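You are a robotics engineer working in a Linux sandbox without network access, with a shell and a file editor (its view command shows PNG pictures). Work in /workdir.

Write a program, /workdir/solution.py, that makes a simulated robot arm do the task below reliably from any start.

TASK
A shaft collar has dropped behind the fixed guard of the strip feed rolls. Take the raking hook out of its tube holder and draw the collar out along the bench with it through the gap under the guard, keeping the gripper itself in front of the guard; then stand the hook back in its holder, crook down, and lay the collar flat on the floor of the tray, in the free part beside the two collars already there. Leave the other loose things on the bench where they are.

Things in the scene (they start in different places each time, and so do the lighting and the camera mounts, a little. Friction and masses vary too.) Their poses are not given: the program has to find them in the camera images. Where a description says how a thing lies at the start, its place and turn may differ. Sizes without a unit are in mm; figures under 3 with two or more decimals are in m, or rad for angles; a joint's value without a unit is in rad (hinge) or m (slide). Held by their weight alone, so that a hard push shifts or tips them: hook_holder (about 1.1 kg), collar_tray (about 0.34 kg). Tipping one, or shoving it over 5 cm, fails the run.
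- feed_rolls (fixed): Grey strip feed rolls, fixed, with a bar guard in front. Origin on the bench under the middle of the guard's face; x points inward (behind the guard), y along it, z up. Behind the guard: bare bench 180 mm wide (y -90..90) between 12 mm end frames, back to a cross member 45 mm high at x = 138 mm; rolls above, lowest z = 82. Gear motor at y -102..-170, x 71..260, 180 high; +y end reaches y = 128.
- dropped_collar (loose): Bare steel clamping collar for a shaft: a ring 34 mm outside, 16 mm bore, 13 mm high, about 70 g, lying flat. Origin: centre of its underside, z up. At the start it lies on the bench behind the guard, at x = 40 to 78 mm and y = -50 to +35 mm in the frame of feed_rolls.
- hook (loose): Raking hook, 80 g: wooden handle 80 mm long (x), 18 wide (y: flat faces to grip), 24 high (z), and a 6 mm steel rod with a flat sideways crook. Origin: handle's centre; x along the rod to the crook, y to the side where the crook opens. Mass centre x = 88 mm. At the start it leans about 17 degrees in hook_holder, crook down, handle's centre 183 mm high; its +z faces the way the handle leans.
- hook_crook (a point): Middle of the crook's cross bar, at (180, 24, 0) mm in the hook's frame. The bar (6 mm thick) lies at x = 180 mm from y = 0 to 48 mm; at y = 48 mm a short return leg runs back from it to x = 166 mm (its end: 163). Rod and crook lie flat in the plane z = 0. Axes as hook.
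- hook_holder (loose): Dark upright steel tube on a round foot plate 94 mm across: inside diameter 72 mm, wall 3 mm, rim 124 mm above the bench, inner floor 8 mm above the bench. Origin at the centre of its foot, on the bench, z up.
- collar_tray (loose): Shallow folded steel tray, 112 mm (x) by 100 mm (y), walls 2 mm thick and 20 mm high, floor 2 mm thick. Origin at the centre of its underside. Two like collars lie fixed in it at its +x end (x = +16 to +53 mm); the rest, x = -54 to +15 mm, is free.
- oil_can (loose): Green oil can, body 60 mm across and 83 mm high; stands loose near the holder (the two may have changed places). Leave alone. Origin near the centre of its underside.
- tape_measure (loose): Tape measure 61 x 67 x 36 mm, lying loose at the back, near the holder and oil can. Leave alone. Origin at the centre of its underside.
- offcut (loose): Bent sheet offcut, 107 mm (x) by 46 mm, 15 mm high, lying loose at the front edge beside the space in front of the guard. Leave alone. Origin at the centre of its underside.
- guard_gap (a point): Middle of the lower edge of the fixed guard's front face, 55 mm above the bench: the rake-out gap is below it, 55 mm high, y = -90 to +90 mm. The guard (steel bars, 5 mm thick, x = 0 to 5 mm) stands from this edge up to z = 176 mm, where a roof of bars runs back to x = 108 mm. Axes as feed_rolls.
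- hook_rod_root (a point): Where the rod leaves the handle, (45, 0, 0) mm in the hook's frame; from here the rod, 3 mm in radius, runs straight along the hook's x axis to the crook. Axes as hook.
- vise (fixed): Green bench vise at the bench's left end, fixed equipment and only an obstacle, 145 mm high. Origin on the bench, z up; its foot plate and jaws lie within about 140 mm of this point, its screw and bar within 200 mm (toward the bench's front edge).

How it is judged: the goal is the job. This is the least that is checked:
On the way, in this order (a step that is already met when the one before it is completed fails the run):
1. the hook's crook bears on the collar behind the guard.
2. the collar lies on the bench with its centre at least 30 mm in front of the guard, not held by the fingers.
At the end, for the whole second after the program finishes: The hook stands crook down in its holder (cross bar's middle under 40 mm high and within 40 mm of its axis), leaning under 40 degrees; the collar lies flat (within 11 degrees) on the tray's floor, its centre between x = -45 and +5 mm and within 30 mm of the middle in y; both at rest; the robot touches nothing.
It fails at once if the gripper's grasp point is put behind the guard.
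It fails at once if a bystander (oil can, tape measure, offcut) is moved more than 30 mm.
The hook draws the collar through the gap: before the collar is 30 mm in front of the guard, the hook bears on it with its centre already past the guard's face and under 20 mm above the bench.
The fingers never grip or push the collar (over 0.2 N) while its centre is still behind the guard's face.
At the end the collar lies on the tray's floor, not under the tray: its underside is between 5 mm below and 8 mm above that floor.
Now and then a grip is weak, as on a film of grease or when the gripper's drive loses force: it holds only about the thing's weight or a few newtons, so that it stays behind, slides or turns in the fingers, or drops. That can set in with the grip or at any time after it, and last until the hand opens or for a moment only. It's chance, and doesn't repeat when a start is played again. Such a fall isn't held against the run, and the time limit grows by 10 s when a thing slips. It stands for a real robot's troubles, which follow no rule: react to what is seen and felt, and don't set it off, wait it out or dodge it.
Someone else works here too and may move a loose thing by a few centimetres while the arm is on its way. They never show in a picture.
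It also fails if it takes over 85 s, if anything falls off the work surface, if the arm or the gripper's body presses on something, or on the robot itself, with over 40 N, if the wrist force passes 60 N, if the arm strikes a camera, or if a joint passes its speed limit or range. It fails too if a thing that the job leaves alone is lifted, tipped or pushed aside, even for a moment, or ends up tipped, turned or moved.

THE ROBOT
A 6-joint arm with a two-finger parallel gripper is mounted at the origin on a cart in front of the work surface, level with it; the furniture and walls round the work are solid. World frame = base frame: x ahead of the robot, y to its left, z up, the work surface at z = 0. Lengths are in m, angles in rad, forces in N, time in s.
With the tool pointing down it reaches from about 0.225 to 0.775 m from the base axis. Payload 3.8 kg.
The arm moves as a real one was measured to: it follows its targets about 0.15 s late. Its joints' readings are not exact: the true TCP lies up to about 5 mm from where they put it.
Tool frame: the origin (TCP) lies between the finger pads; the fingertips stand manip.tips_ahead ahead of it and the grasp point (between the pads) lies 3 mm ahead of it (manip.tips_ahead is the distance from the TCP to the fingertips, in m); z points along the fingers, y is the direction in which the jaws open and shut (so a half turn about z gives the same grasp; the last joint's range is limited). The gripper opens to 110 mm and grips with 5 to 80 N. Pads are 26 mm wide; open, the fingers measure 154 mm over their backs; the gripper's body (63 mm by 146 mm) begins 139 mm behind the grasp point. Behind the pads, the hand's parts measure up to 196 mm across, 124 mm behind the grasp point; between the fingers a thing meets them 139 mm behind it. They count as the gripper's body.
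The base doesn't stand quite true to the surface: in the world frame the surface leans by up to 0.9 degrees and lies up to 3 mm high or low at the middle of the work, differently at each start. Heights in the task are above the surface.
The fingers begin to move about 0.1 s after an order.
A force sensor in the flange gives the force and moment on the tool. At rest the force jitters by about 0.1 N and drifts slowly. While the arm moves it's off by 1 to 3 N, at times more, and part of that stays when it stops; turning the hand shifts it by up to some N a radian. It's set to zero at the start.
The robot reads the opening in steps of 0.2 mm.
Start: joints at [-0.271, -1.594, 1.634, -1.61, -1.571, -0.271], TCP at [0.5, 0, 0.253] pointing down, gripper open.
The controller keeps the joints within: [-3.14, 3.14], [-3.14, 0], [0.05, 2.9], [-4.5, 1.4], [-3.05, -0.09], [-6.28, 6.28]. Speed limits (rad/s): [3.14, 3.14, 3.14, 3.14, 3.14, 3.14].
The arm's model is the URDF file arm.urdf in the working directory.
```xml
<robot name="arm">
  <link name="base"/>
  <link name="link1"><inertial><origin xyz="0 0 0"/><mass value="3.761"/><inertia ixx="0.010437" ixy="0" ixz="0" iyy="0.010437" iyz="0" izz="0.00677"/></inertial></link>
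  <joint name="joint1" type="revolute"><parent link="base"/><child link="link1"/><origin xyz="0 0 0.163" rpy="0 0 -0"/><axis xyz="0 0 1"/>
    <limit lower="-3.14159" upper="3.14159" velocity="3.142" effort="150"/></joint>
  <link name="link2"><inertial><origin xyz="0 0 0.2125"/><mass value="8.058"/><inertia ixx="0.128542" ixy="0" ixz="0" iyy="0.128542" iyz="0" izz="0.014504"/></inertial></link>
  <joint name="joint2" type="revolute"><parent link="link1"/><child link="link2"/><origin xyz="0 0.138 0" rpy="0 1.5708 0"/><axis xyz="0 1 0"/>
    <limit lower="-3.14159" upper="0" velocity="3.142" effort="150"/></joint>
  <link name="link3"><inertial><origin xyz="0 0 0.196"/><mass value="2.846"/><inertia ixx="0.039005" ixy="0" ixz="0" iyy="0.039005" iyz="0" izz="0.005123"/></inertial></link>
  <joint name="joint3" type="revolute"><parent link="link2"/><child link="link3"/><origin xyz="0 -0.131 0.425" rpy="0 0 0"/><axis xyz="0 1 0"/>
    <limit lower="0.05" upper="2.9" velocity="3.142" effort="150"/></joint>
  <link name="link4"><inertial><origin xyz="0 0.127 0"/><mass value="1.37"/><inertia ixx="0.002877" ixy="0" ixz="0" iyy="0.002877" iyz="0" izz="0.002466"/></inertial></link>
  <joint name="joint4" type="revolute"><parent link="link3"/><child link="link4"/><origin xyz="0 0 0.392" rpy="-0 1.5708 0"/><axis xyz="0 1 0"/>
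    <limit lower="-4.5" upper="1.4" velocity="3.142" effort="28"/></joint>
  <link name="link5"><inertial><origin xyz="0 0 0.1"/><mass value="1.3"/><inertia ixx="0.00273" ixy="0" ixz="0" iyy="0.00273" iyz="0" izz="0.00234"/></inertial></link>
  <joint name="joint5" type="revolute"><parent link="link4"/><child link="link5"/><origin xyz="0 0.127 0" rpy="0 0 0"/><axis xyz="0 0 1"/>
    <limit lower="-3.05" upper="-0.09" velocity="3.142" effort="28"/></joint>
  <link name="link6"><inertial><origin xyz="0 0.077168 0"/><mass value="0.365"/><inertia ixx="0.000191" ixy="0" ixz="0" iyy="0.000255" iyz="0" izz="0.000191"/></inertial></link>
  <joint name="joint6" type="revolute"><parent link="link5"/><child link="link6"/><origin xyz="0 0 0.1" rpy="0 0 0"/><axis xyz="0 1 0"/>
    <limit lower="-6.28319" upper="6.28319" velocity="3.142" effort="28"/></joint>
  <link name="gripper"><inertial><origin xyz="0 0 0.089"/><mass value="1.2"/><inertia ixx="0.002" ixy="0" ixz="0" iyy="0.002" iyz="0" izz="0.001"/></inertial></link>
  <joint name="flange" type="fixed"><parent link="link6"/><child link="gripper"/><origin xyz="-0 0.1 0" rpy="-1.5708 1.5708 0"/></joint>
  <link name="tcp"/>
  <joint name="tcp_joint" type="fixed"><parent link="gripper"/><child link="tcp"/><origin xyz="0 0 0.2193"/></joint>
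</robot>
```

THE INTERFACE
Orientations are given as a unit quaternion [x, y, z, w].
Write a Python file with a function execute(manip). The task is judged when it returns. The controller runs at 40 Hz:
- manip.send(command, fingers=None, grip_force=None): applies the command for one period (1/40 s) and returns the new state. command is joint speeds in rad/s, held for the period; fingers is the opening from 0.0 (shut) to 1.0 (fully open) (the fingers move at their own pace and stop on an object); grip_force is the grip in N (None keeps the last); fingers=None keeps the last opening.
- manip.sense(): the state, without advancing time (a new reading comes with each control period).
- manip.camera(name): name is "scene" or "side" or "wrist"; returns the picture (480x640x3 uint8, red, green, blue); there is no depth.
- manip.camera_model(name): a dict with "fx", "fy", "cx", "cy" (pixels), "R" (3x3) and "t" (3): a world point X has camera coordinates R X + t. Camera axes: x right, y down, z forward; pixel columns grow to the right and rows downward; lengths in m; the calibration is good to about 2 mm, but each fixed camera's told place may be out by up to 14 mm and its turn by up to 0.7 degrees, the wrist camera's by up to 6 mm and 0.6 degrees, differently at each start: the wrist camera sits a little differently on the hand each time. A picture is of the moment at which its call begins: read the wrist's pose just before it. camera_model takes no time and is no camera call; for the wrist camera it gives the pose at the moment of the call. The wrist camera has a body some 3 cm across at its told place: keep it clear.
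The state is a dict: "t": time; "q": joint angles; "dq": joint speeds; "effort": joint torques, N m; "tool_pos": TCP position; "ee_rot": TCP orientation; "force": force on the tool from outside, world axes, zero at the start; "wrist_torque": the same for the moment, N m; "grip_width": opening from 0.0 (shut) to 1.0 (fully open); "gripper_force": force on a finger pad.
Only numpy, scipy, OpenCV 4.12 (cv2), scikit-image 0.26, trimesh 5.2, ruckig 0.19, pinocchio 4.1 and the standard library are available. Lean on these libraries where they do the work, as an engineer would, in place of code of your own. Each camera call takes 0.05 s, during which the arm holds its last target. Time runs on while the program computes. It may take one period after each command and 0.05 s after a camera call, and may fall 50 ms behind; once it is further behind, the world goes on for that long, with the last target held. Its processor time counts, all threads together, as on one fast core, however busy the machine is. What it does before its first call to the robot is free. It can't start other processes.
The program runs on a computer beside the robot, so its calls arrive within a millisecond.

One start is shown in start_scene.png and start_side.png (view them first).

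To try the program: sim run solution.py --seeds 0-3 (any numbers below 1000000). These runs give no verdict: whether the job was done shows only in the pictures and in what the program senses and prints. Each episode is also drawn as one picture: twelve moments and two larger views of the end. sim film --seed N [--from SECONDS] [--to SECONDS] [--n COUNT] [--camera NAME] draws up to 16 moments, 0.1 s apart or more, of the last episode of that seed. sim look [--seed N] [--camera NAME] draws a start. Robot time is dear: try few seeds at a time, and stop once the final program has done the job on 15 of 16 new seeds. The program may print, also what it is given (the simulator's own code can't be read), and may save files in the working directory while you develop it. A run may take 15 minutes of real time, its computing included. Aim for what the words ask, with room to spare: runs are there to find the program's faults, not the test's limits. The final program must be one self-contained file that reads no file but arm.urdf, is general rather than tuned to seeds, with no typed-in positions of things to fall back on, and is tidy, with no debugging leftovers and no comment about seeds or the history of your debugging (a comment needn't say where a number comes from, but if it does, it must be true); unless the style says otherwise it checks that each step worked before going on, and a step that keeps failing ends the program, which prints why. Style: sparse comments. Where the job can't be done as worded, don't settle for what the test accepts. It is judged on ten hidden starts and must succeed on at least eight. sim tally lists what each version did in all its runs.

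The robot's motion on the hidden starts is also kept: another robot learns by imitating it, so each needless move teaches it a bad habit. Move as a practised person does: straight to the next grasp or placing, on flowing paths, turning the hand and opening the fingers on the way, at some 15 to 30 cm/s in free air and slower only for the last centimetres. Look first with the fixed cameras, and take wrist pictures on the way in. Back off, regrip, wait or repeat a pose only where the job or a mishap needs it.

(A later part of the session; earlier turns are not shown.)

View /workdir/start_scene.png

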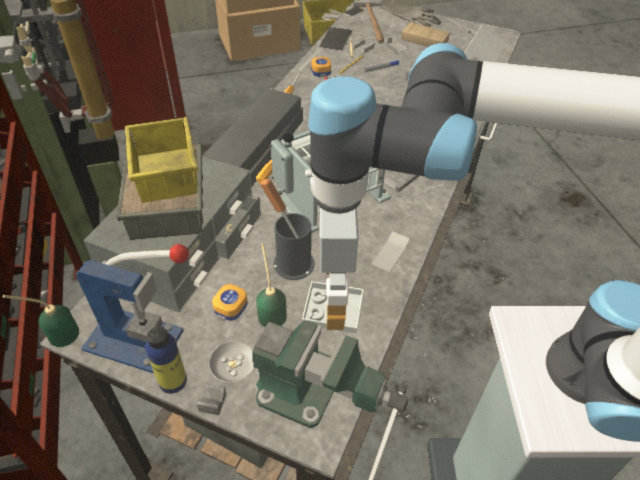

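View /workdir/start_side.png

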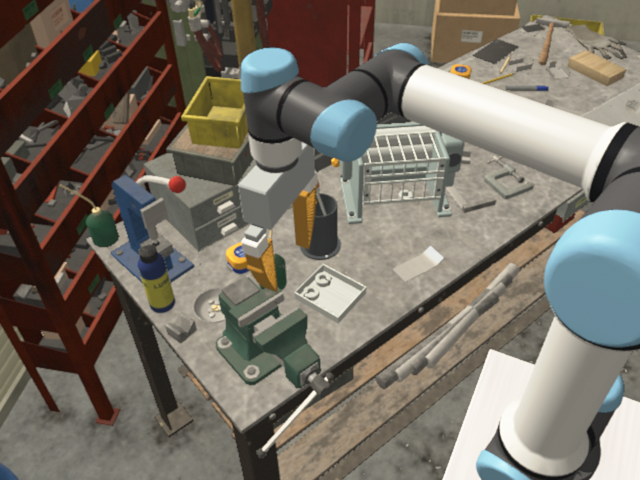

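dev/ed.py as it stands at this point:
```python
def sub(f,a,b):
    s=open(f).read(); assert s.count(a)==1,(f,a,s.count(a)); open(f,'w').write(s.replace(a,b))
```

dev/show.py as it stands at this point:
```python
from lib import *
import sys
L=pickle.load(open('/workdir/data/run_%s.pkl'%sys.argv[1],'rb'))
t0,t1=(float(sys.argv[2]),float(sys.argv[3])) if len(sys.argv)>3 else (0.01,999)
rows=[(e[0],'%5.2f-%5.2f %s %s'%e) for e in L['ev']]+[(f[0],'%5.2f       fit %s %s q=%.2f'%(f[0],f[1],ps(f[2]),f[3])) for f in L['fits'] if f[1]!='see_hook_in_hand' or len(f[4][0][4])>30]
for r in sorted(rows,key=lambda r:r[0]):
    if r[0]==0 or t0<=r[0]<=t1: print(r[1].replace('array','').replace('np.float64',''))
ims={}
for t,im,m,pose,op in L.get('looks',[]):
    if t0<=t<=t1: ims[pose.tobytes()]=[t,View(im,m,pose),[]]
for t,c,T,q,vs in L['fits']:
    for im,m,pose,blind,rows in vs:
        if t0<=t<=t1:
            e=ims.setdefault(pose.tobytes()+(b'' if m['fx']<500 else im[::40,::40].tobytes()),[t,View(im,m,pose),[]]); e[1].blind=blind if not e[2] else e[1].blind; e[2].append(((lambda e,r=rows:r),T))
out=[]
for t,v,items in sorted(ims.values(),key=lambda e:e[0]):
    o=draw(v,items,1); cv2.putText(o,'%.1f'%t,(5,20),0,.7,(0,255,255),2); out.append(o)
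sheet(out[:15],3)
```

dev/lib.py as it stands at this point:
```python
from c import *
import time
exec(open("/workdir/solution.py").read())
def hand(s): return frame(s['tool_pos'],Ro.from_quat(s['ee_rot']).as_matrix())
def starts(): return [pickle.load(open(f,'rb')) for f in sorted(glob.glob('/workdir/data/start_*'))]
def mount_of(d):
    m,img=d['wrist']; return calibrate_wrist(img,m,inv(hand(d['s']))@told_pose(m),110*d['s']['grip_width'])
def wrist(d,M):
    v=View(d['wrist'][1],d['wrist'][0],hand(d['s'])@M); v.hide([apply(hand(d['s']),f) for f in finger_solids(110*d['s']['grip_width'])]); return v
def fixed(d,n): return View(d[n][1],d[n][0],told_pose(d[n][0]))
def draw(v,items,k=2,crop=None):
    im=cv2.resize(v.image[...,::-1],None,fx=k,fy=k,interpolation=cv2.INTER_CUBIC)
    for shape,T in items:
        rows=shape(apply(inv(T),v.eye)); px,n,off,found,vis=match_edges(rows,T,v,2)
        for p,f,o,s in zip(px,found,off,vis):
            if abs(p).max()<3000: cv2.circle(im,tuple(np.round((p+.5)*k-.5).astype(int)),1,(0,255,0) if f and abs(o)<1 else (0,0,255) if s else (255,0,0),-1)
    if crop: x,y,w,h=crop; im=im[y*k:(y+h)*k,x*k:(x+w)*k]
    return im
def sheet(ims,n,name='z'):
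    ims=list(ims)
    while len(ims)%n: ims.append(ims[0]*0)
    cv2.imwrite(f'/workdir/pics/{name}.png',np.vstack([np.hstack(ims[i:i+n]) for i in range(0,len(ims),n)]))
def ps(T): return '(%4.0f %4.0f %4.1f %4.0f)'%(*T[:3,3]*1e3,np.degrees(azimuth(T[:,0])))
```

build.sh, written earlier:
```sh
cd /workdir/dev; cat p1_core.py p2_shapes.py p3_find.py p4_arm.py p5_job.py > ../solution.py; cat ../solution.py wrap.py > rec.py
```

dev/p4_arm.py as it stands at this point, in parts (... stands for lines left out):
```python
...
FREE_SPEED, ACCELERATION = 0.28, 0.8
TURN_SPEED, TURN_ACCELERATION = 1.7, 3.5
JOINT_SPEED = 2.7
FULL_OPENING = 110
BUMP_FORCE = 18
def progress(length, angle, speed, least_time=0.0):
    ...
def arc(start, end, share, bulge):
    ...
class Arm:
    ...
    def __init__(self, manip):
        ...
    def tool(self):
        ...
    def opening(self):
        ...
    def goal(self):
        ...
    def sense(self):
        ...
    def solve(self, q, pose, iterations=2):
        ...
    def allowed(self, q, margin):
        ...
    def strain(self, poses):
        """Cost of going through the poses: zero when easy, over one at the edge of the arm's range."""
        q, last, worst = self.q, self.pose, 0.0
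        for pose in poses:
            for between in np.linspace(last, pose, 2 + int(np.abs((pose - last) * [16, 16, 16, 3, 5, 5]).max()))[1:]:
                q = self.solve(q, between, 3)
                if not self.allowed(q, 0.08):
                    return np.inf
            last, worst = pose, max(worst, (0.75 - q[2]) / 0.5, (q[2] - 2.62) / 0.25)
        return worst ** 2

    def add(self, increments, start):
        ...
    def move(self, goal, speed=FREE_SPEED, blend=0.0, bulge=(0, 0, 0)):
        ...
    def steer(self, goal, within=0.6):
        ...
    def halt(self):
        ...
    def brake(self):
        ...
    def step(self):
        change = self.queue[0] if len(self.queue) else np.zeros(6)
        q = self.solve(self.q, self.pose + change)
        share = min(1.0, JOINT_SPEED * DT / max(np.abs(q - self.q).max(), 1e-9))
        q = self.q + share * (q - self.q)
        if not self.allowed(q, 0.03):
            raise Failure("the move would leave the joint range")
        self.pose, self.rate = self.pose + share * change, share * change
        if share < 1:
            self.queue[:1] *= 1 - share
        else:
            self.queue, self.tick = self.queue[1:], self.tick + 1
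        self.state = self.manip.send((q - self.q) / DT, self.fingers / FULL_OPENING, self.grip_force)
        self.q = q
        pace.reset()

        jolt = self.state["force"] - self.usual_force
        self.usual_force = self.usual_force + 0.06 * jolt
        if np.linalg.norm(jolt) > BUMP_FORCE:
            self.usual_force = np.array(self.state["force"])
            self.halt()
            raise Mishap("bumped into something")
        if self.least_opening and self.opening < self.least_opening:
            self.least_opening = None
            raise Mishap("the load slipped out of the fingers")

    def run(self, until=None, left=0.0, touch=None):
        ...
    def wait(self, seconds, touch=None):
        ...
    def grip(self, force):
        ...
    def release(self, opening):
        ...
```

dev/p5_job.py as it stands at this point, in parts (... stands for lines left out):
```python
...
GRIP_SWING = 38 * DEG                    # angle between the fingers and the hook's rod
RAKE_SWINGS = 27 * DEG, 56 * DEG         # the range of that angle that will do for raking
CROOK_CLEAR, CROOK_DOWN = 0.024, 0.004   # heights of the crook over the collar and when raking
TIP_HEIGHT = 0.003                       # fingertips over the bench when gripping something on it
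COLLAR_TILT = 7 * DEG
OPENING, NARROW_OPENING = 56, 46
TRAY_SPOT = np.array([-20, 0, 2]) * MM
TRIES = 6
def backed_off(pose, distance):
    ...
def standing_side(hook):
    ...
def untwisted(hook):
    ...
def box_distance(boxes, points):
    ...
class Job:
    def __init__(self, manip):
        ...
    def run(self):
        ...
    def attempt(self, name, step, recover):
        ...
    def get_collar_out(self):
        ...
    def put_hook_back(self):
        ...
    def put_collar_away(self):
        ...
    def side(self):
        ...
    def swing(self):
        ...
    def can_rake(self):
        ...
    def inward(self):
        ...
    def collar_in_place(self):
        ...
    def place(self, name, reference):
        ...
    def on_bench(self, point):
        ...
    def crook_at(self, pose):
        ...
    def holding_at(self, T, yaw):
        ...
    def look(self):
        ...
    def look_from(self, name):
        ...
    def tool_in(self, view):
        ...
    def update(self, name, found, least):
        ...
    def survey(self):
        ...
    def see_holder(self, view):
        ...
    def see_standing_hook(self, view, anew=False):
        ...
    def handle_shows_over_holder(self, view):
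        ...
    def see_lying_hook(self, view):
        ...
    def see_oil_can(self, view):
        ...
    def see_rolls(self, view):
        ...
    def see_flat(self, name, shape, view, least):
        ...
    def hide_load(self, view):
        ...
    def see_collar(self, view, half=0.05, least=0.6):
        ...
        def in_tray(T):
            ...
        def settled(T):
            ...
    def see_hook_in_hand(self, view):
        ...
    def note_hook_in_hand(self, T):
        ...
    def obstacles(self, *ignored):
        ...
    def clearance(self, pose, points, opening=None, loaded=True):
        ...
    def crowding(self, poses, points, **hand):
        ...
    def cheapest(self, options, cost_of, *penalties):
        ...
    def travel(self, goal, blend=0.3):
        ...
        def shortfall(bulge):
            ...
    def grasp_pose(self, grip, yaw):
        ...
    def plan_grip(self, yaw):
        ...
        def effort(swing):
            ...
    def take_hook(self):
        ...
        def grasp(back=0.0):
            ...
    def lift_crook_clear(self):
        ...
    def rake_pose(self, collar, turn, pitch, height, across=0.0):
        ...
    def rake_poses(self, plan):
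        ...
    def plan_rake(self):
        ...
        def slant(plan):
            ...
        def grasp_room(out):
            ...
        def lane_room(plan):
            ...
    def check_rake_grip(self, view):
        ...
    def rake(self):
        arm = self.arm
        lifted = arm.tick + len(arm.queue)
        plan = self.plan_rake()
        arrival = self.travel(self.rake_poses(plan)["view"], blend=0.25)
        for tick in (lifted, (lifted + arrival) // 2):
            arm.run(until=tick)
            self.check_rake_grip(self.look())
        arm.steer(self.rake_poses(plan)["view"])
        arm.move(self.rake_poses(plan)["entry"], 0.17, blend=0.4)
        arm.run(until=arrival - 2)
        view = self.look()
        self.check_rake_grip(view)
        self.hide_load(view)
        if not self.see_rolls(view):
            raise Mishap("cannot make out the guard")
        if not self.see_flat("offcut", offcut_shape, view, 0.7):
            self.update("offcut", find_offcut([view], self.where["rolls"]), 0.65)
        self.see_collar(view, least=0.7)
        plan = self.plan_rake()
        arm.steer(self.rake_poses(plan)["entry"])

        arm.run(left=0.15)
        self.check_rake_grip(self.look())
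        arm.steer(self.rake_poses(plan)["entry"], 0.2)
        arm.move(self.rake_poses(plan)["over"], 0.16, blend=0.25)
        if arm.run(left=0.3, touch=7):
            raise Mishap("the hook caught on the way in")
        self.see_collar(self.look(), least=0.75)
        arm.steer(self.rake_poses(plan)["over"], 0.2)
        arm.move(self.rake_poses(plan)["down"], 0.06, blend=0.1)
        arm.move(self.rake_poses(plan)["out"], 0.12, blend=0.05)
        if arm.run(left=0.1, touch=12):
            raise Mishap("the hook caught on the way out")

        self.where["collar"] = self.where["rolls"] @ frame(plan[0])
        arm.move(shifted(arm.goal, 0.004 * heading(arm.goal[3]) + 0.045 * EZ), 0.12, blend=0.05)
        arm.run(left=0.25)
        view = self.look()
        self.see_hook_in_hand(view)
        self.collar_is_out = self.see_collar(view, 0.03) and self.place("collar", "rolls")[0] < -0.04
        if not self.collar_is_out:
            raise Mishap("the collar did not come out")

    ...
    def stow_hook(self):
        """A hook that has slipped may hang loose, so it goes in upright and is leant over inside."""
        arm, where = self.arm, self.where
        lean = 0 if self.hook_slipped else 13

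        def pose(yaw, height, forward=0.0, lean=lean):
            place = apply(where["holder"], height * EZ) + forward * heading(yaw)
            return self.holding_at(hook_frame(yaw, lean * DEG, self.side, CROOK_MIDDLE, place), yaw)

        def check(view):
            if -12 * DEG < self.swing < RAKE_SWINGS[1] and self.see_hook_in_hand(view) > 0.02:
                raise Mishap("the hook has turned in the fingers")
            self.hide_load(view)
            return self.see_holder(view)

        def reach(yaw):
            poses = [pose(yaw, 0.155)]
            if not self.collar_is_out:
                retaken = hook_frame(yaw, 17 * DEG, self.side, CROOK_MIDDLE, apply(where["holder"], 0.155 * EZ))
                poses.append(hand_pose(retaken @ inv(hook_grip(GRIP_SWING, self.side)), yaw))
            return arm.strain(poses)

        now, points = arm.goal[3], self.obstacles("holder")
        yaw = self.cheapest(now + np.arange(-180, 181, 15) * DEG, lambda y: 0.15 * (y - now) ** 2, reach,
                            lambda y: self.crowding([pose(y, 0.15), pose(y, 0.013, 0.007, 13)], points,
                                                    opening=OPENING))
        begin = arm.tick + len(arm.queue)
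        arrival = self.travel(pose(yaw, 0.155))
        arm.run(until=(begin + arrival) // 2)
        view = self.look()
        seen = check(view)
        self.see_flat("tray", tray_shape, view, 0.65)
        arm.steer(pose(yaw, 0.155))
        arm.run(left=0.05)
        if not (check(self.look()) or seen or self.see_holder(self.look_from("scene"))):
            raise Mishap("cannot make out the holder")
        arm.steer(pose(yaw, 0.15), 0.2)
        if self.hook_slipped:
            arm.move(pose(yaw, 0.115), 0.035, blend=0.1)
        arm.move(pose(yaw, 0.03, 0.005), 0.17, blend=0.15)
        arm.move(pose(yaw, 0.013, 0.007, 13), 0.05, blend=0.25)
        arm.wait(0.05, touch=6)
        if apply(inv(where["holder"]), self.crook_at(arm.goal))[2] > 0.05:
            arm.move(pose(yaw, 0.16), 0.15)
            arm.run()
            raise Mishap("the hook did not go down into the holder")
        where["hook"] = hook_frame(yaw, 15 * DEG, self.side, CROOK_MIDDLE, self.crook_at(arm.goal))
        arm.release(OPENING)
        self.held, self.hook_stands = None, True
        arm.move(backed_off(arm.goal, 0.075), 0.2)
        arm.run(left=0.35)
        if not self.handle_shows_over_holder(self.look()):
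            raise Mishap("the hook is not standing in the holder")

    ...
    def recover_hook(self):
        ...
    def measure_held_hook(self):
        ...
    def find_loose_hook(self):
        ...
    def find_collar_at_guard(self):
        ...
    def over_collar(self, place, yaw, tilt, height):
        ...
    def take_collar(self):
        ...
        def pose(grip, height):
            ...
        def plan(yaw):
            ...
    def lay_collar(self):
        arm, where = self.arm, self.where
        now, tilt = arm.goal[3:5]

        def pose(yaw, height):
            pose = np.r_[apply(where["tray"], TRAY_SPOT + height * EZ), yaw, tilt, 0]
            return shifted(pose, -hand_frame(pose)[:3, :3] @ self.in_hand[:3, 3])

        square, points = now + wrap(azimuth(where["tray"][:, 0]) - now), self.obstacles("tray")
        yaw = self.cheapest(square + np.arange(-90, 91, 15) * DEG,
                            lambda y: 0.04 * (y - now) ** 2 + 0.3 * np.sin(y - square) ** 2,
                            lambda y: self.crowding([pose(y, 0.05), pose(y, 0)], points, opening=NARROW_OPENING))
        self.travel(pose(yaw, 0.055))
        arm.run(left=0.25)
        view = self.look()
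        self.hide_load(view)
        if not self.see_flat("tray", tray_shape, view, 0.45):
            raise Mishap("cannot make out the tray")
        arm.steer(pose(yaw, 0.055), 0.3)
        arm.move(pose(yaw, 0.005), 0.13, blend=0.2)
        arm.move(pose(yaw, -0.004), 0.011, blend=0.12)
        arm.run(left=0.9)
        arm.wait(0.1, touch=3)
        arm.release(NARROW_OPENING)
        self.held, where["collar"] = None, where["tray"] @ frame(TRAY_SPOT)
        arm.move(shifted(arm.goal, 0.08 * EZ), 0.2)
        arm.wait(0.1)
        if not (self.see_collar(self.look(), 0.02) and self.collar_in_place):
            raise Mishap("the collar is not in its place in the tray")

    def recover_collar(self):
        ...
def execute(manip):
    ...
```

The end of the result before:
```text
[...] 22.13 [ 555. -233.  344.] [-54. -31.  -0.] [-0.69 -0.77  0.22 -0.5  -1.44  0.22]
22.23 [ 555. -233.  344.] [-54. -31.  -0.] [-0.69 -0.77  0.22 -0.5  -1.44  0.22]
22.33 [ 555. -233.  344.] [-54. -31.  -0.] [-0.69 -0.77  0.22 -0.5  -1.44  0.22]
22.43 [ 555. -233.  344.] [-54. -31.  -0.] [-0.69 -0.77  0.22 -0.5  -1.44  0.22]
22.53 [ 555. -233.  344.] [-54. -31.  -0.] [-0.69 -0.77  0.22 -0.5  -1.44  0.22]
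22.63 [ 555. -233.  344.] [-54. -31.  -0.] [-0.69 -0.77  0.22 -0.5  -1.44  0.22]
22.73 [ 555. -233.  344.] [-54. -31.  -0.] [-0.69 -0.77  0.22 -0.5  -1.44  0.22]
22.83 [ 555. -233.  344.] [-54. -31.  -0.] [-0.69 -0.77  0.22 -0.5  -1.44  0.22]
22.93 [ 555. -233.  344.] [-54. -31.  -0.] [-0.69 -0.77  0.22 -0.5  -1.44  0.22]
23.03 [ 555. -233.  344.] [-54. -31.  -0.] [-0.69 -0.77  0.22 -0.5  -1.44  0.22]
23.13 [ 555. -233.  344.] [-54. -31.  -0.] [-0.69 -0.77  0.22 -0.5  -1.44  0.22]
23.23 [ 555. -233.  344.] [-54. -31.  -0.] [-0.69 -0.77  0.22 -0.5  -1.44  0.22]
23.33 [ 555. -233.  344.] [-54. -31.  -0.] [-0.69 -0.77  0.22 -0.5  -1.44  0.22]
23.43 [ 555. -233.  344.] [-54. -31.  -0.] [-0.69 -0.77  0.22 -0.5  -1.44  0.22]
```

```bash
cd /workdir/dev && python - <<'E'
from ed import sub
sub('p4_arm.py','''                q = self.solve(q, between, 3)
                if not self.allowed(q, 0.08):
                    return np.inf
            last, worst = pose, max(worst, (0.75 - q[2]) / 0.5, (q[2] - 2.62) / 0.25)
''','''                rough = self.solve(q, between, 3)
                q = self.solve(rough, between, 1)
                if np.abs(q - rough).max() > 0.02 or not self.allowed(q, 0.08):
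                    return np.inf
            last, worst = pose, max(worst, (0.85 - q[2]) / 0.5, (q[2] - 2.62) / 0.25)
''')
sub('p4_arm.py','''        if not self.allowed(q, 0.03):
            raise Failure("the move would leave the joint range")
''','''        if share < 0.25 or not self.allowed(q, 0.03):
            self.halt()
            raise Mishap("came to the edge of the arm's range")
''')
sub('p5_job.py','''        if not self.see_flat("tray", tray_shape, view, 0.45):
            raise Mishap("cannot make out the tray")
''','''        if not self.see_flat("tray", tray_shape, view, 0.45):
            raise Mishap("cannot make out the tray")
''')
E
cat t3.py; grep -n "def speed" -A5 speed.py | head; for k in 0.5317 0.5340 0.5014 0.5440 0.5322 0.5313; do python show.py $k | grep -E "see_flat" | tail -4; echo; done
```

```text
from lib import *
import lib,sys
Q=[]; _r=require
def rq(f,l,n): Q.append('%s %.2f'%(n[:4],f[1])); return f[0]
lib.require=rq
A=[];B=[]
for n,d in enumerate(starts()):
    Q.clear(); M=mount_of(d); w=wrist(d,M); side=fixed(d,'side'); scene=fixed(d,'scene'); e=scene.eye.copy(); e2=side.eye.copy()
    o=survey_hook(scene); o.update(survey_bench(w,side,scene)); sh=frame(scene.eye-e); o['holder']=sh@o['holder']; o['hook']=sh@o['hook']; o['can']=find_oil_can(scene,o['holder'])[0]; t0=time.time(); Q.append('off %.2f'%find_offcut([side,scene],o['rolls'])[1]); Q.append('%.2fs'%(time.time()-t0))
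    globals().update(o); ri=inv(rolls)
    print(n,*Q,np.round((scene.eye-e)[:2]*1e3),np.round((side.eye-e2)[:2]*1e3),'R',ps(rolls),'H',np.round(holder[:2,3]*1e3),round(azimuth(hook[:,2])/DEG),'can',round(azimuth(can[:,0])/DEG),'off',ps(ri@offcut),'col',np.round((ri@collar)[:2,3]*1e3))
    A.append(draw(side,[(tray_shape,tray),(rolls_shape,rolls),(offcut_shape,offcut),(collar_shape,collar)],1,(260,110,240,230)))
    B.append(draw(scene,[(tray_shape,tray),(offcut_shape,offcut),(holder_shape,holder),(standing_hook_shape,hook),(lambda e:np.vstack([SPOUT[::2],silhouette(CAN_SOLID,e,20)]),can)],1,(190,150,240,200)))
sheet(A,8,'a');sheet(B,8,'b')
19.36       fit see_flat ( 465 -151  0.9  -36) q=0.10
19.46       fit see_flat ( 448 -132  1.2  -34) q=0.41
20.56       fit see_flat ( 464 -150  1.0  -35) q=0.15
20.66       fit see_flat ( 448 -132  1.5  -34) q=0.78

13.11       fit see_flat ( 483 -172 -0.1  -12) q=0.80
22.28       fit see_flat ( 484 -171  0.4  -12) q=0.67
22.38       fit see_flat ( 484 -171  0.4  -12) q=0.66
26.48       fit see_flat ( 483 -169 -0.1  -12) q=0.78

20.94       fit see_flat ( 506 -167 -3.7  -25) q=0.05
20.97       fit see_flat ( 497 -143 -3.6  -27) q=0.54
28.57       fit see_flat ( 505 -166 -3.7  -27) q=0.08
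28.67       fit see_flat ( 496 -143 -3.7  -26) q=0.57

13.04       fit see_flat ( 509 -179 -2.2  -26) q=0.57
13.09       fit see_flat ( 509 -179 -2.2  -26) q=0.57
20.72       fit see_flat ( 513 -180 -2.1  -27) q=0.26
20.84       fit see_flat ( 507 -176 -2.3  -27) q=0.55

 7.28       fit see_flat ( 337 -277 -0.2 -102) q=0.95
12.26       fit see_flat ( 467 -176 -1.1  -44) q=0.71
12.28       fit see_flat ( 467 -176 -1.4  -45) q=0.91
19.48       fit see_flat ( 467 -176 -0.5  -45) q=0.78

22.93       fit see_flat ( 468 -124 -3.2  -31) q=0.68
22.96       fit see_flat ( 470 -122 -3.2  -31) q=0.89
30.56       fit see_flat ( 471 -122 -2.9  -32) q=0.61
30.66       fit see_flat ( 472 -121 -2.8  -32) q=0.77
```

```bash
cd /workdir/dev && python - <<'E'
from ed import sub
sub('p5_job.py','''        arm.run(left=0.25)
        view = self.look()
        self.hide_load(view)
        if not self.see_flat("tray", tray_shape, view, 0.45):
            raise Mishap("cannot make out the tray")
''','''        for left in (0.2, 0.0):
            arm.run(left=left)
            view = self.look()
            self.hide_load(view)
            if self.see_flat("tray", tray_shape, view, 0.45):
                break
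        else:
            raise Mishap("cannot make out the tray")
''')
sub('p5_job.py','''        self.see_flat("tray", tray_shape, view, 0.65)
        arm.steer(pose(yaw, 0.155))
        arm.run(left=0.05)
        if not (check(self.look()) or seen''','''        tray_seen = self.see_flat("tray", tray_shape, view, 0.55)
        arm.steer(pose(yaw, 0.155))
        arm.run(left=0.05)
        view = self.look()
        if not (check(view) or seen''')
sub('p5_job.py','''        arm.wait(0.05, touch=6)
''','''        if not tray_seen:
            self.see_flat("tray", tray_shape, view, 0.55)
        arm.wait(0.05, touch=6)
''')
E
sh build.sh; cat > t15.py <<'E'
from lib import *
import os; os.chdir('/workdir')
class M:
    tips_ahead=0.022
    def __init__(s,st): s.st=st
    def sense(s): return s.st
rng=np.random.default_rng(0)
for n,d in enumerate(starts()):
    Mt=mount_of(d); w=wrist(d,Mt); side=fixed(d,'side'); scene=fixed(d,'scene'); e=scene.eye.copy()
    o=survey_hook(scene); o.update(survey_bench(w,side,scene)); sh=frame(scene.eye-e); o['holder']=sh@o['holder']; o['hook']=sh@o['hook']; o['can']=find_oil_can(scene,o['holder'])[0]
    J=Job(M(d['s'])); J.where=o; a=J.arm; inward=azimuth(side.pose[:,2])
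    def play():
        lo=9
        for c in a.queue:
            a.pose=a.pose+c; a.q=a.solve(a.q,a.pose); lo=min(lo,a.q[2])
        a.queue=np.zeros((0,6)); return round(lo,2)
    g=hand_pose(o['hook']@inv(hook_grip(GRIP_SWING,-1)),0.); g[3]=min(g[3]+2*np.pi*np.arange(-1,2),key=lambda y:abs(y)+1.3*abs(y-inward))
    a.move(backed_off(g,.09)); r=[play()]; grip=J.plan_grip(a.goal[3]); a.move(J.grasp_pose(grip,a.goal[3])); r.append(play()); J.held='hook'; J.in_hand=grip; a.state['grip_width']=16/110
    a.move(shifted(a.goal,apply(o['holder'],.155*EZ)-J.crook_at(a.goal))); r.append(play())
    plan=J.plan_rake(); J.travel(J.rake_poses(plan)['view']); r.append(play()); a.move(shifted(J.rake_poses(plan)['out'],.045*EZ)); play()
    class Stop(Exception): pass
    def run(**k): raise Stop
    a.run=run; J.collar_is_out=True; y0=a.goal[3]
    try: J.stow_hook()
    except Stop: pass
    T=len(a.queue)*DT; r.append(play())
    print(n,'r=%.3f'%np.hypot(*o['holder'][:2,3]),'swing',round(J.swing/DEG),np.array(r),'stow turn',round((a.pose[3]-y0)/DEG),'T',round(T,1))
E
OMP_NUM_THREADS=1 python t15.py
```

```text
0 r=0.655 swing 38 [1.35 1.35 1.06 1.06 0.83] stow turn -45 T 1.8
1 r=0.663 swing 38 [1.31 1.31 1.   1.   0.79] stow turn -45 T 1.9
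2 r=0.651 swing 38 [1.21 1.22 0.97 0.93 0.89] stow turn -45 T 1.9
3 r=0.651 swing 38 [1.3  1.32 1.04 1.04 0.83] stow turn -45 T 1.9
4 r=0.628 swing 38 [1.31 1.35 1.09 1.03 0.79] stow turn -30 T 1.9
5 r=0.655 swing 38 [1.31 1.31 1.01 1.01 0.79] stow turn -45 T 1.7
6 r=0.650 swing 38 [1.35 1.35 1.05 1.05 0.78] stow turn -30 T 1.8
7 r=0.645 swing 38 [1.3  1.37 1.15 1.   0.82] stow turn -45 T 1.8
8 r=0.679 swing 38 [1.37 1.37 1.09 1.09 0.76] stow turn -45 T 1.9
9 r=0.651 swing 38 [1.36 1.36 1.07 1.07 0.84] stow turn -30 T 1.9
10 r=0.603 swing 38 [1.35 1.4  1.25 1.2  0.89] stow turn -15 T 1.6
11 r=0.649 swing 38 [1.38 1.38 1.08 1.08 0.81] stow turn -30 T 1.9
12 r=0.631 swing 38 [1.42 1.42 1.13 1.12 1.17] stow turn -45 T 1.6
13 r=0.675 swing 38 [1.24 1.24 0.93 0.93 0.84] stow turn -60 T 1.8
14 r=0.678 swing 38 [1.21 1.22 1.02 0.97 0.84] stow turn -60 T 1.8
15 r=0.638 swing 38 [1.27 1.28 1.07 1.06 0.85] stow turn -30 T 1.9
16 r=0.605 swing 38 [1.36 1.41 1.16 1.13 0.85] stow turn -15 T 1.8
17 r=0.646 swing 38 [1.29 1.35 1.16 1.13 0.8 ] stow turn -30 T 1.8
18 r=0.621 swing 38 [1.46 1.46 1.19 1.19 0.87] stow turn -30 T 1.6
19 r=0.623 swing 38 [1.42 1.42 1.14 1.14 0.82] stow turn -15 T 1.8
20 r=0.636 swing 38 [1.33 1.37 1.1  1.06 0.85] stow turn -30 T 1.8
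21 r=0.657 swing 38 [1.35 1.35 1.05 1.05 0.74] stow turn -30 T 1.9
22 r=0.652 swing 38 [1.46 1.48 1.2  1.19 0.91] stow turn -45 T 1.7
23 r=0.629 swing 38 [1.36 1.48 1.26 1.14 0.77] stow turn -30 T 1.7
24 r=0.628 swing 38 [1.31 1.32 1.09 1.07 1.08] stow turn -60 T 1.7
25 r=0.641 swing 38 [1.38 1.38 1.09 1.09 0.83] stow turn -30 T 1.9
26 r=0.661 swing 38 [1.3  1.3  0.99 0.99 0.85] stow turn -45 T 1.8
27 r=0.672 swing 38 [1.18 1.23 1.02 0.94 0.8 ] stow turn -30 T 1.9
28 r=0.687 swing 38 [1.14 1.14 0.84 0.76 0.83] stow turn -60 T 2.0
29 r=0.662 swing 38 [1.33 1.33 1.04 1.04 0.86] stow turn -45 T 1.9
30 r=0.642 swing 38 [1.37 1.37 1.07 1.07 0.82] stow turn -30 T 1.8
31 r=0.647 swing 38 [1.4  1.4  1.1  1.1  0.76] stow turn -30 T 1.8
32 r=0.667 swing 38 [1.32 1.32 1.02 1.02 0.78] stow turn -45 T 1.9
33 r=0.656 swing 38 [1.33 1.33 1.03 1.03 0.86] stow turn -45 T 1.8
34 r=0.620 swing 38 [1.4  1.53 1.28 1.18 0.74] stow turn -30 T 1.6
35 r=0.635 swing 38 [1.32 1.42 1.2  1.05 0.85] stow turn -30 T 1.8
36 r=0.677 swing 38 [1.2  1.2  0.94 0.86 0.73] stow turn -45 T 1.8
37 r=0.662 swing 38 [1.32 1.32 1.01 1.01 0.78] stow turn -30 T 2.0
38 r=0.603 swing 38 [1.36 1.41 1.18 1.16 0.83] stow turn -15 T 1.7
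39 r=0.645 swing 38 [1.26 1.34 1.12 0.55 1.22] stow turn -75 T 1.8
```

```bash
cd /workdir && sim run dev/inj.py --seeds 204; sim run solution.py --seeds 300-303
```

```text
seed 204: ran (31.71 s, 0.18 s of it while the program computed)
  peaks (forces smoothed over 0.04 s; joint_speed as a share of its limit): {'wrist_N': 7.86, 'joint_speed': 0.63}
  printed:
    scenario ['rake', 2.7, 'drop', 0.35]
    6.8 s, trying to rake the collar out: the load slipped out of the fingers
    log 0.5286 t 30.2
seed 204 drawn, picture: /workdir/pics/film_86_204.png
1 run
seed 300: ran (24.93 s, 0.28 s of it while the program computed)
  peaks (forces smoothed over 0.04 s; joint_speed as a share of its limit): {'wrist_N': 9.27, 'joint_speed': 0.57}; upsets: ['collar_tray was moved 15 mm at 7.5 s']
seed 301: ran (25.12 s, 0.4 s of it while the program computed)
  peaks (forces smoothed over 0.04 s; joint_speed as a share of its limit): {'wrist_N': 9.43, 'joint_speed': 0.57}; upsets: ['collar_tray was moved 23 mm at 4.4 s']
seed 302: ran (23.87 s, 0.19 s of it while the program computed)
  peaks (forces smoothed over 0.04 s; joint_speed as a share of its limit): {'wrist_N': 9.55, 'joint_speed': 0.54}; upsets: ['collar_tray was moved 35 mm at 1.0 s']
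seed 303: ran (24.55 s, 0.33 s of it while the program computed)
  peaks (forces smoothed over 0.04 s; joint_speed as a share of its limit): {'wrist_N': 8.93, 'joint_speed': 0.61}
seed 300 drawn, picture: /workdir/pics/film_90_300.png
seed 301 drawn, picture: /workdir/pics/film_90_301.png
seed 302 drawn, picture: /workdir/pics/film_90_302.png
seed 303 drawn, picture: /workdir/pics/film_90_303.png
4 run
```

```bash
cd /workdir && cat > dev/endf.py <<'E'
import cv2,sys,glob,os,numpy as np
o=[]
for s in sys.argv[1:]:
    f=max(glob.glob('/workdir/pics/film_*_%s.png'%s),key=os.path.getmtime); im=cv2.imread(f)
    a=im[675+90:675+390,150:450]; b=cv2.resize(im[675+110:675+350,790:1050],(325,300),interpolation=cv2.INTER_CUBIC)
    c=[cv2.resize(im[y+50:y+190,x+80:x+220],(300,300),interpolation=cv2.INTER_CUBIC) for x,y in((0,0),(900,450))]
    r=np.hstack(c+[b,a]); cv2.putText(r,s,(5,20),0,.7,(0,255,255),2); o.append(r)
cv2.imwrite('/workdir/pics/e.png',np.vstack(o))
E
python dev/endf.py 204 300 301 302 303
```

View /workdir/pics/e.png

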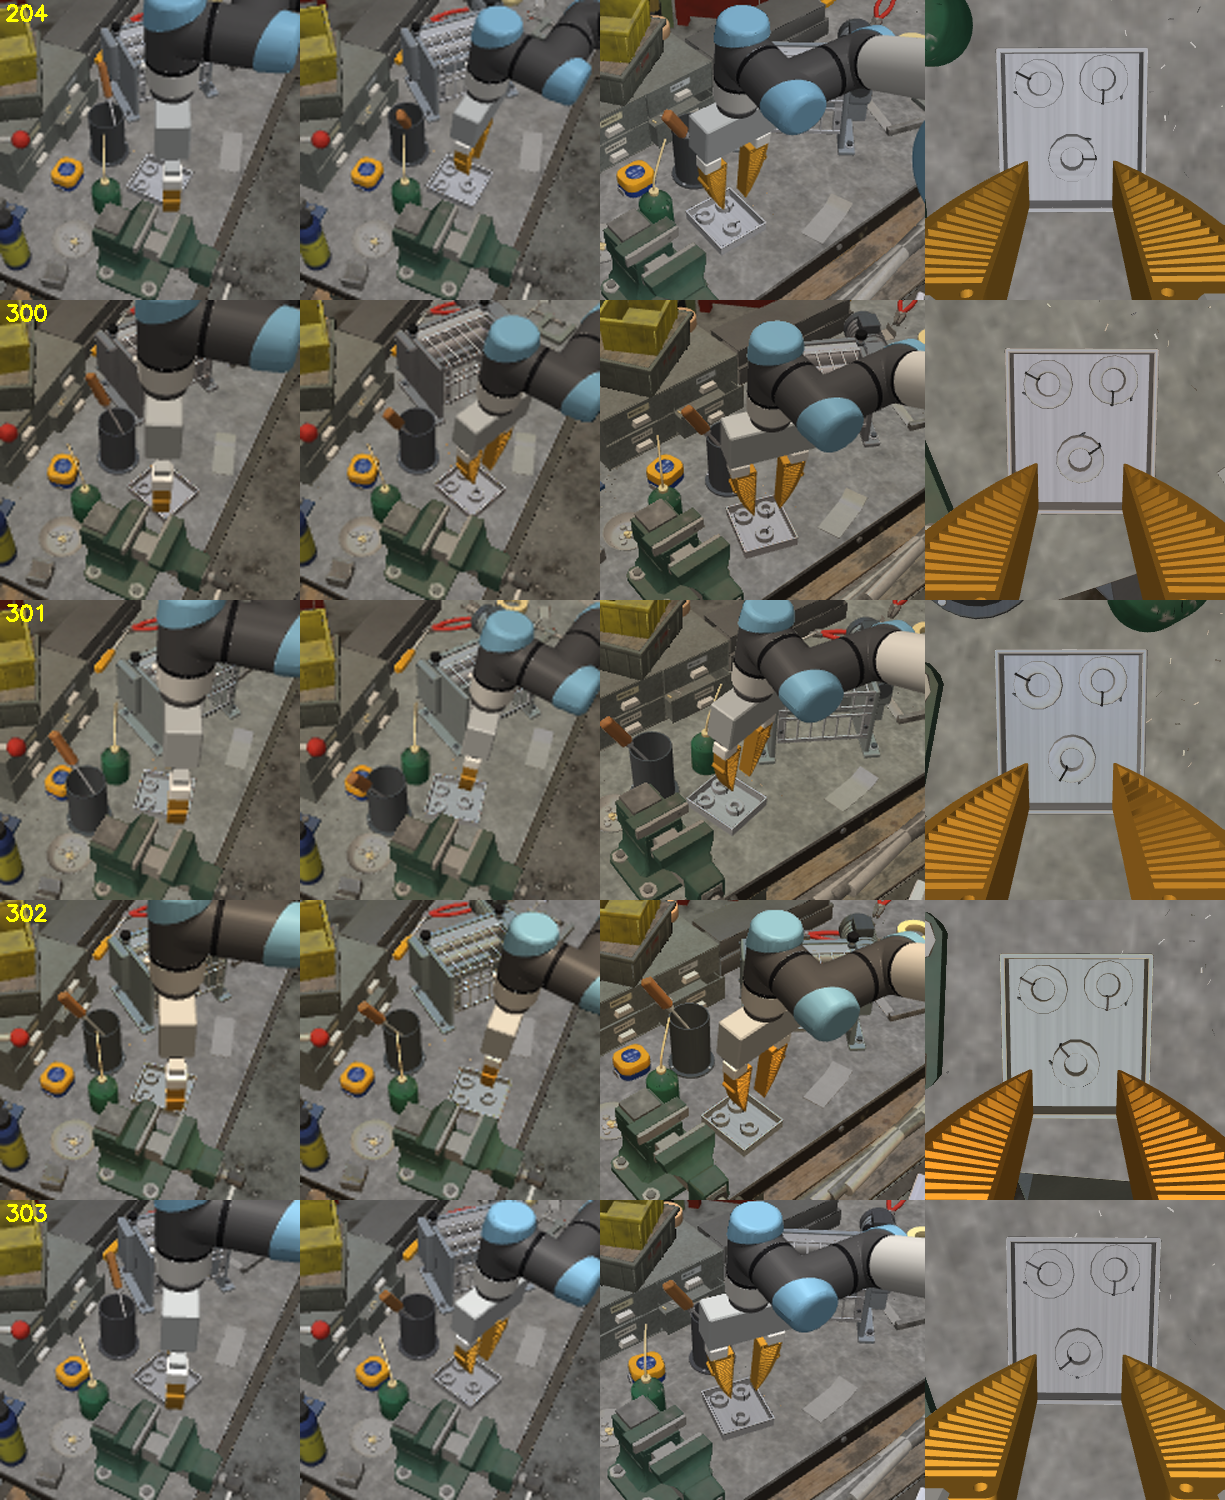

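```bash
cd /workdir && sim run solution.py --seeds 304-307; python dev/endf.py 304 305 306 307
```

View /workdir/pics/e.png

```text
seed 304: ran (23.9 s, 0.2 s of it while the program computed)
  peaks (forces smoothed over 0.04 s; joint_speed as a share of its limit): {'wrist_N': 7.55, 'joint_speed': 0.64}
seed 305: ran (24.15 s, 0.2 s of it while the program computed)
  peaks (forces smoothed over 0.04 s; joint_speed as a share of its limit): {'wrist_N': 10.48, 'joint_speed': 0.57}; upsets: ['collar_tray was moved 32 mm at 1.0 s']
seed 306: ran (24.09 s, 0.22 s of it while the program computed)
  peaks (forces smoothed over 0.04 s; joint_speed as a share of its limit): {'wrist_N': 8.0, 'joint_speed': 0.67}; upsets: ['collar_tray was moved 31 mm at 1.0 s']
seed 307: ran (55.33 s, 0.2 s of it while the program computed)
  peaks (forces smoothed over 0.04 s; joint_speed as a share of its limit): {'wrist_N': 7.18, 'joint_speed': 0.52}
  printed:
    6.4 s, trying to rake the collar out: the hook has turned too far in the fingers to rake with
    22.1 s, trying to rake the collar out: the collar did not come out
    29.9 s, trying to rake the collar out: the collar did not come out
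    37.8 s, trying to rake the collar out: the collar did not come out
    45.7 s, trying to rake the collar out: the collar did not come out
    53.6 s, trying to rake the collar out: the collar did not come out
    Stopped: could not rake the collar out in 6 tries
seed 304 drawn, picture: /workdir/pics/film_94_304.png
seed 305 drawn, picture: /workdir/pics/film_94_305.png
seed 306 drawn, picture: /workdir/pics/film_94_306.png
seed 307 drawn, picture: /workdir/pics/film_94_307.png
4 run
```

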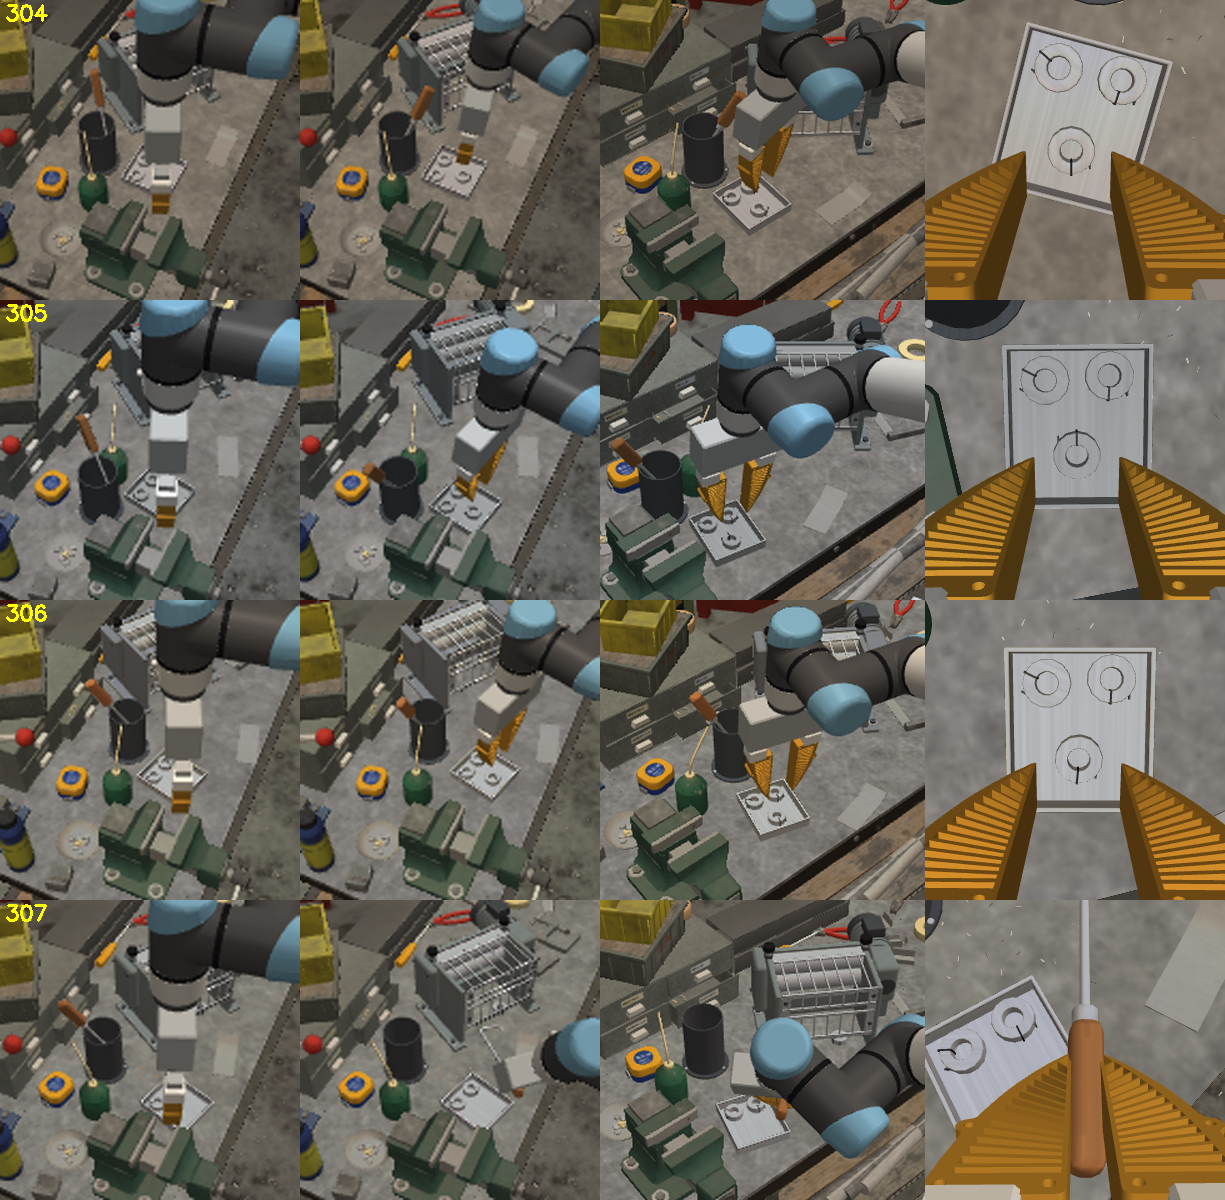

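```bash
cd /workdir && sim film --seed 307 --from 17.5 --to 30 --n 16 --camera wrist
```

View /workdir/pics/film_94_307.png

```text
picture: /workdir/pics/part_0_307.png
```

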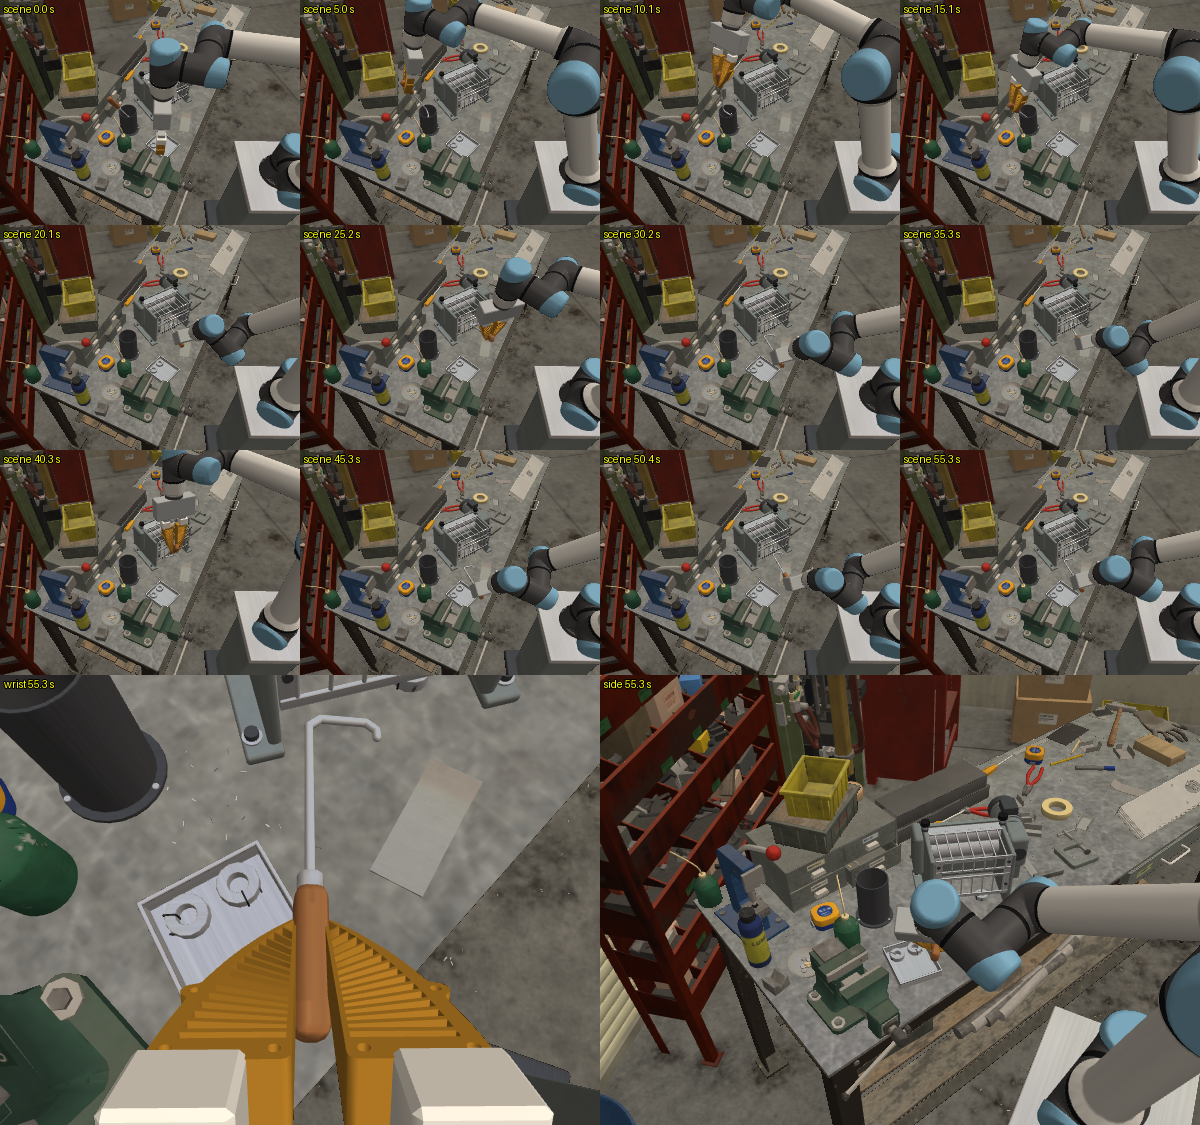

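View /workdir/pics/part_0_307.png

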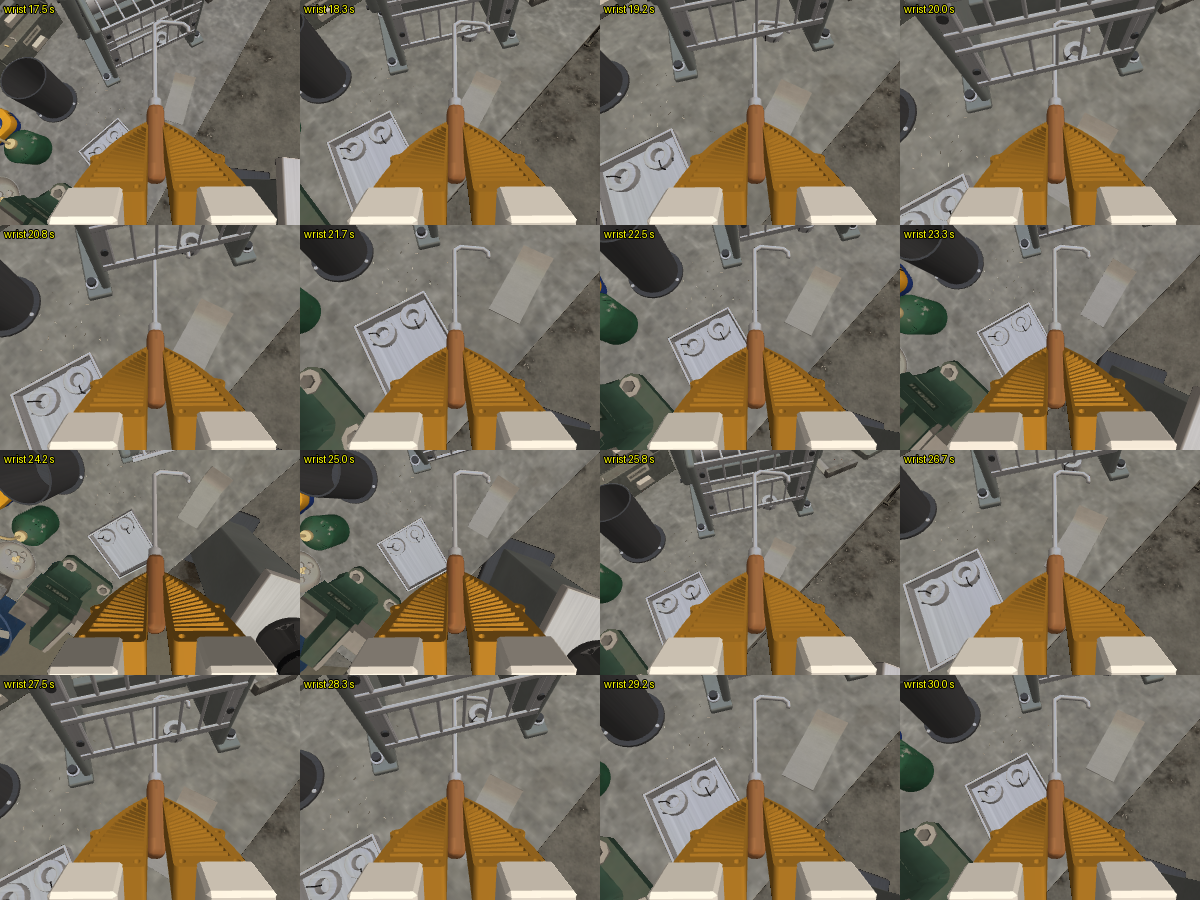

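```bash
cd /workdir && sim film --seed 307 --from 2.5 --to 17.5 --n 16 --camera wrist; sed -i 's/_TMAX=75/_TMAX=26/' dev/wrap.py; sh dev/build.sh; sim run dev/rec.py --seeds 307 | grep -v "^  *\(File\|try\|self\|return\)"; sed -i 's/_TMAX=26/_TMAX=75/' dev/wrap.py
```

```text
picture: /workdir/pics/part_1_307.png
seed 307: ran (27.46 s, 0.11 s of it while the program computed)
  peaks (forces smoothed over 0.04 s; joint_speed as a share of its limit): {'wrist_N': 2.59, 'joint_speed': 0.53}
  printed:
    19.6 s, trying to lay the collar in the tray: the load slipped out of the fingers
        arm.wait(0.1, touch=3)
        import traceback; print(''.join(traceback.format_stack()[-9:]), len(self.queue), self.queue[:2], self.q, self.pose); raise Failure('watchdog')
     28 [[ 4.86277553e-08  3.10909833e-08 -2.70246605e-04  0.00000000e+00
       0.00000000e+00  0.00000000e+00]
     [ 4.86277553e-08  3.10909833e-08 -2.70246605e-04  0.00000000e+00
       0.00000000e+00  0.00000000e+00]] [-0.50469446 -1.52931344  2.22499493 -2.38631038 -1.59468995  0.1958517 ] [ 0.46022905 -0.10986454  0.03143087 -0.70198292  0.12217305  0.        ]
    Stopped: watchdog
    log 0.5210 t 26.0
seed 307 drawn, picture: /workdir/pics/film_95_307.png
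1 run
```

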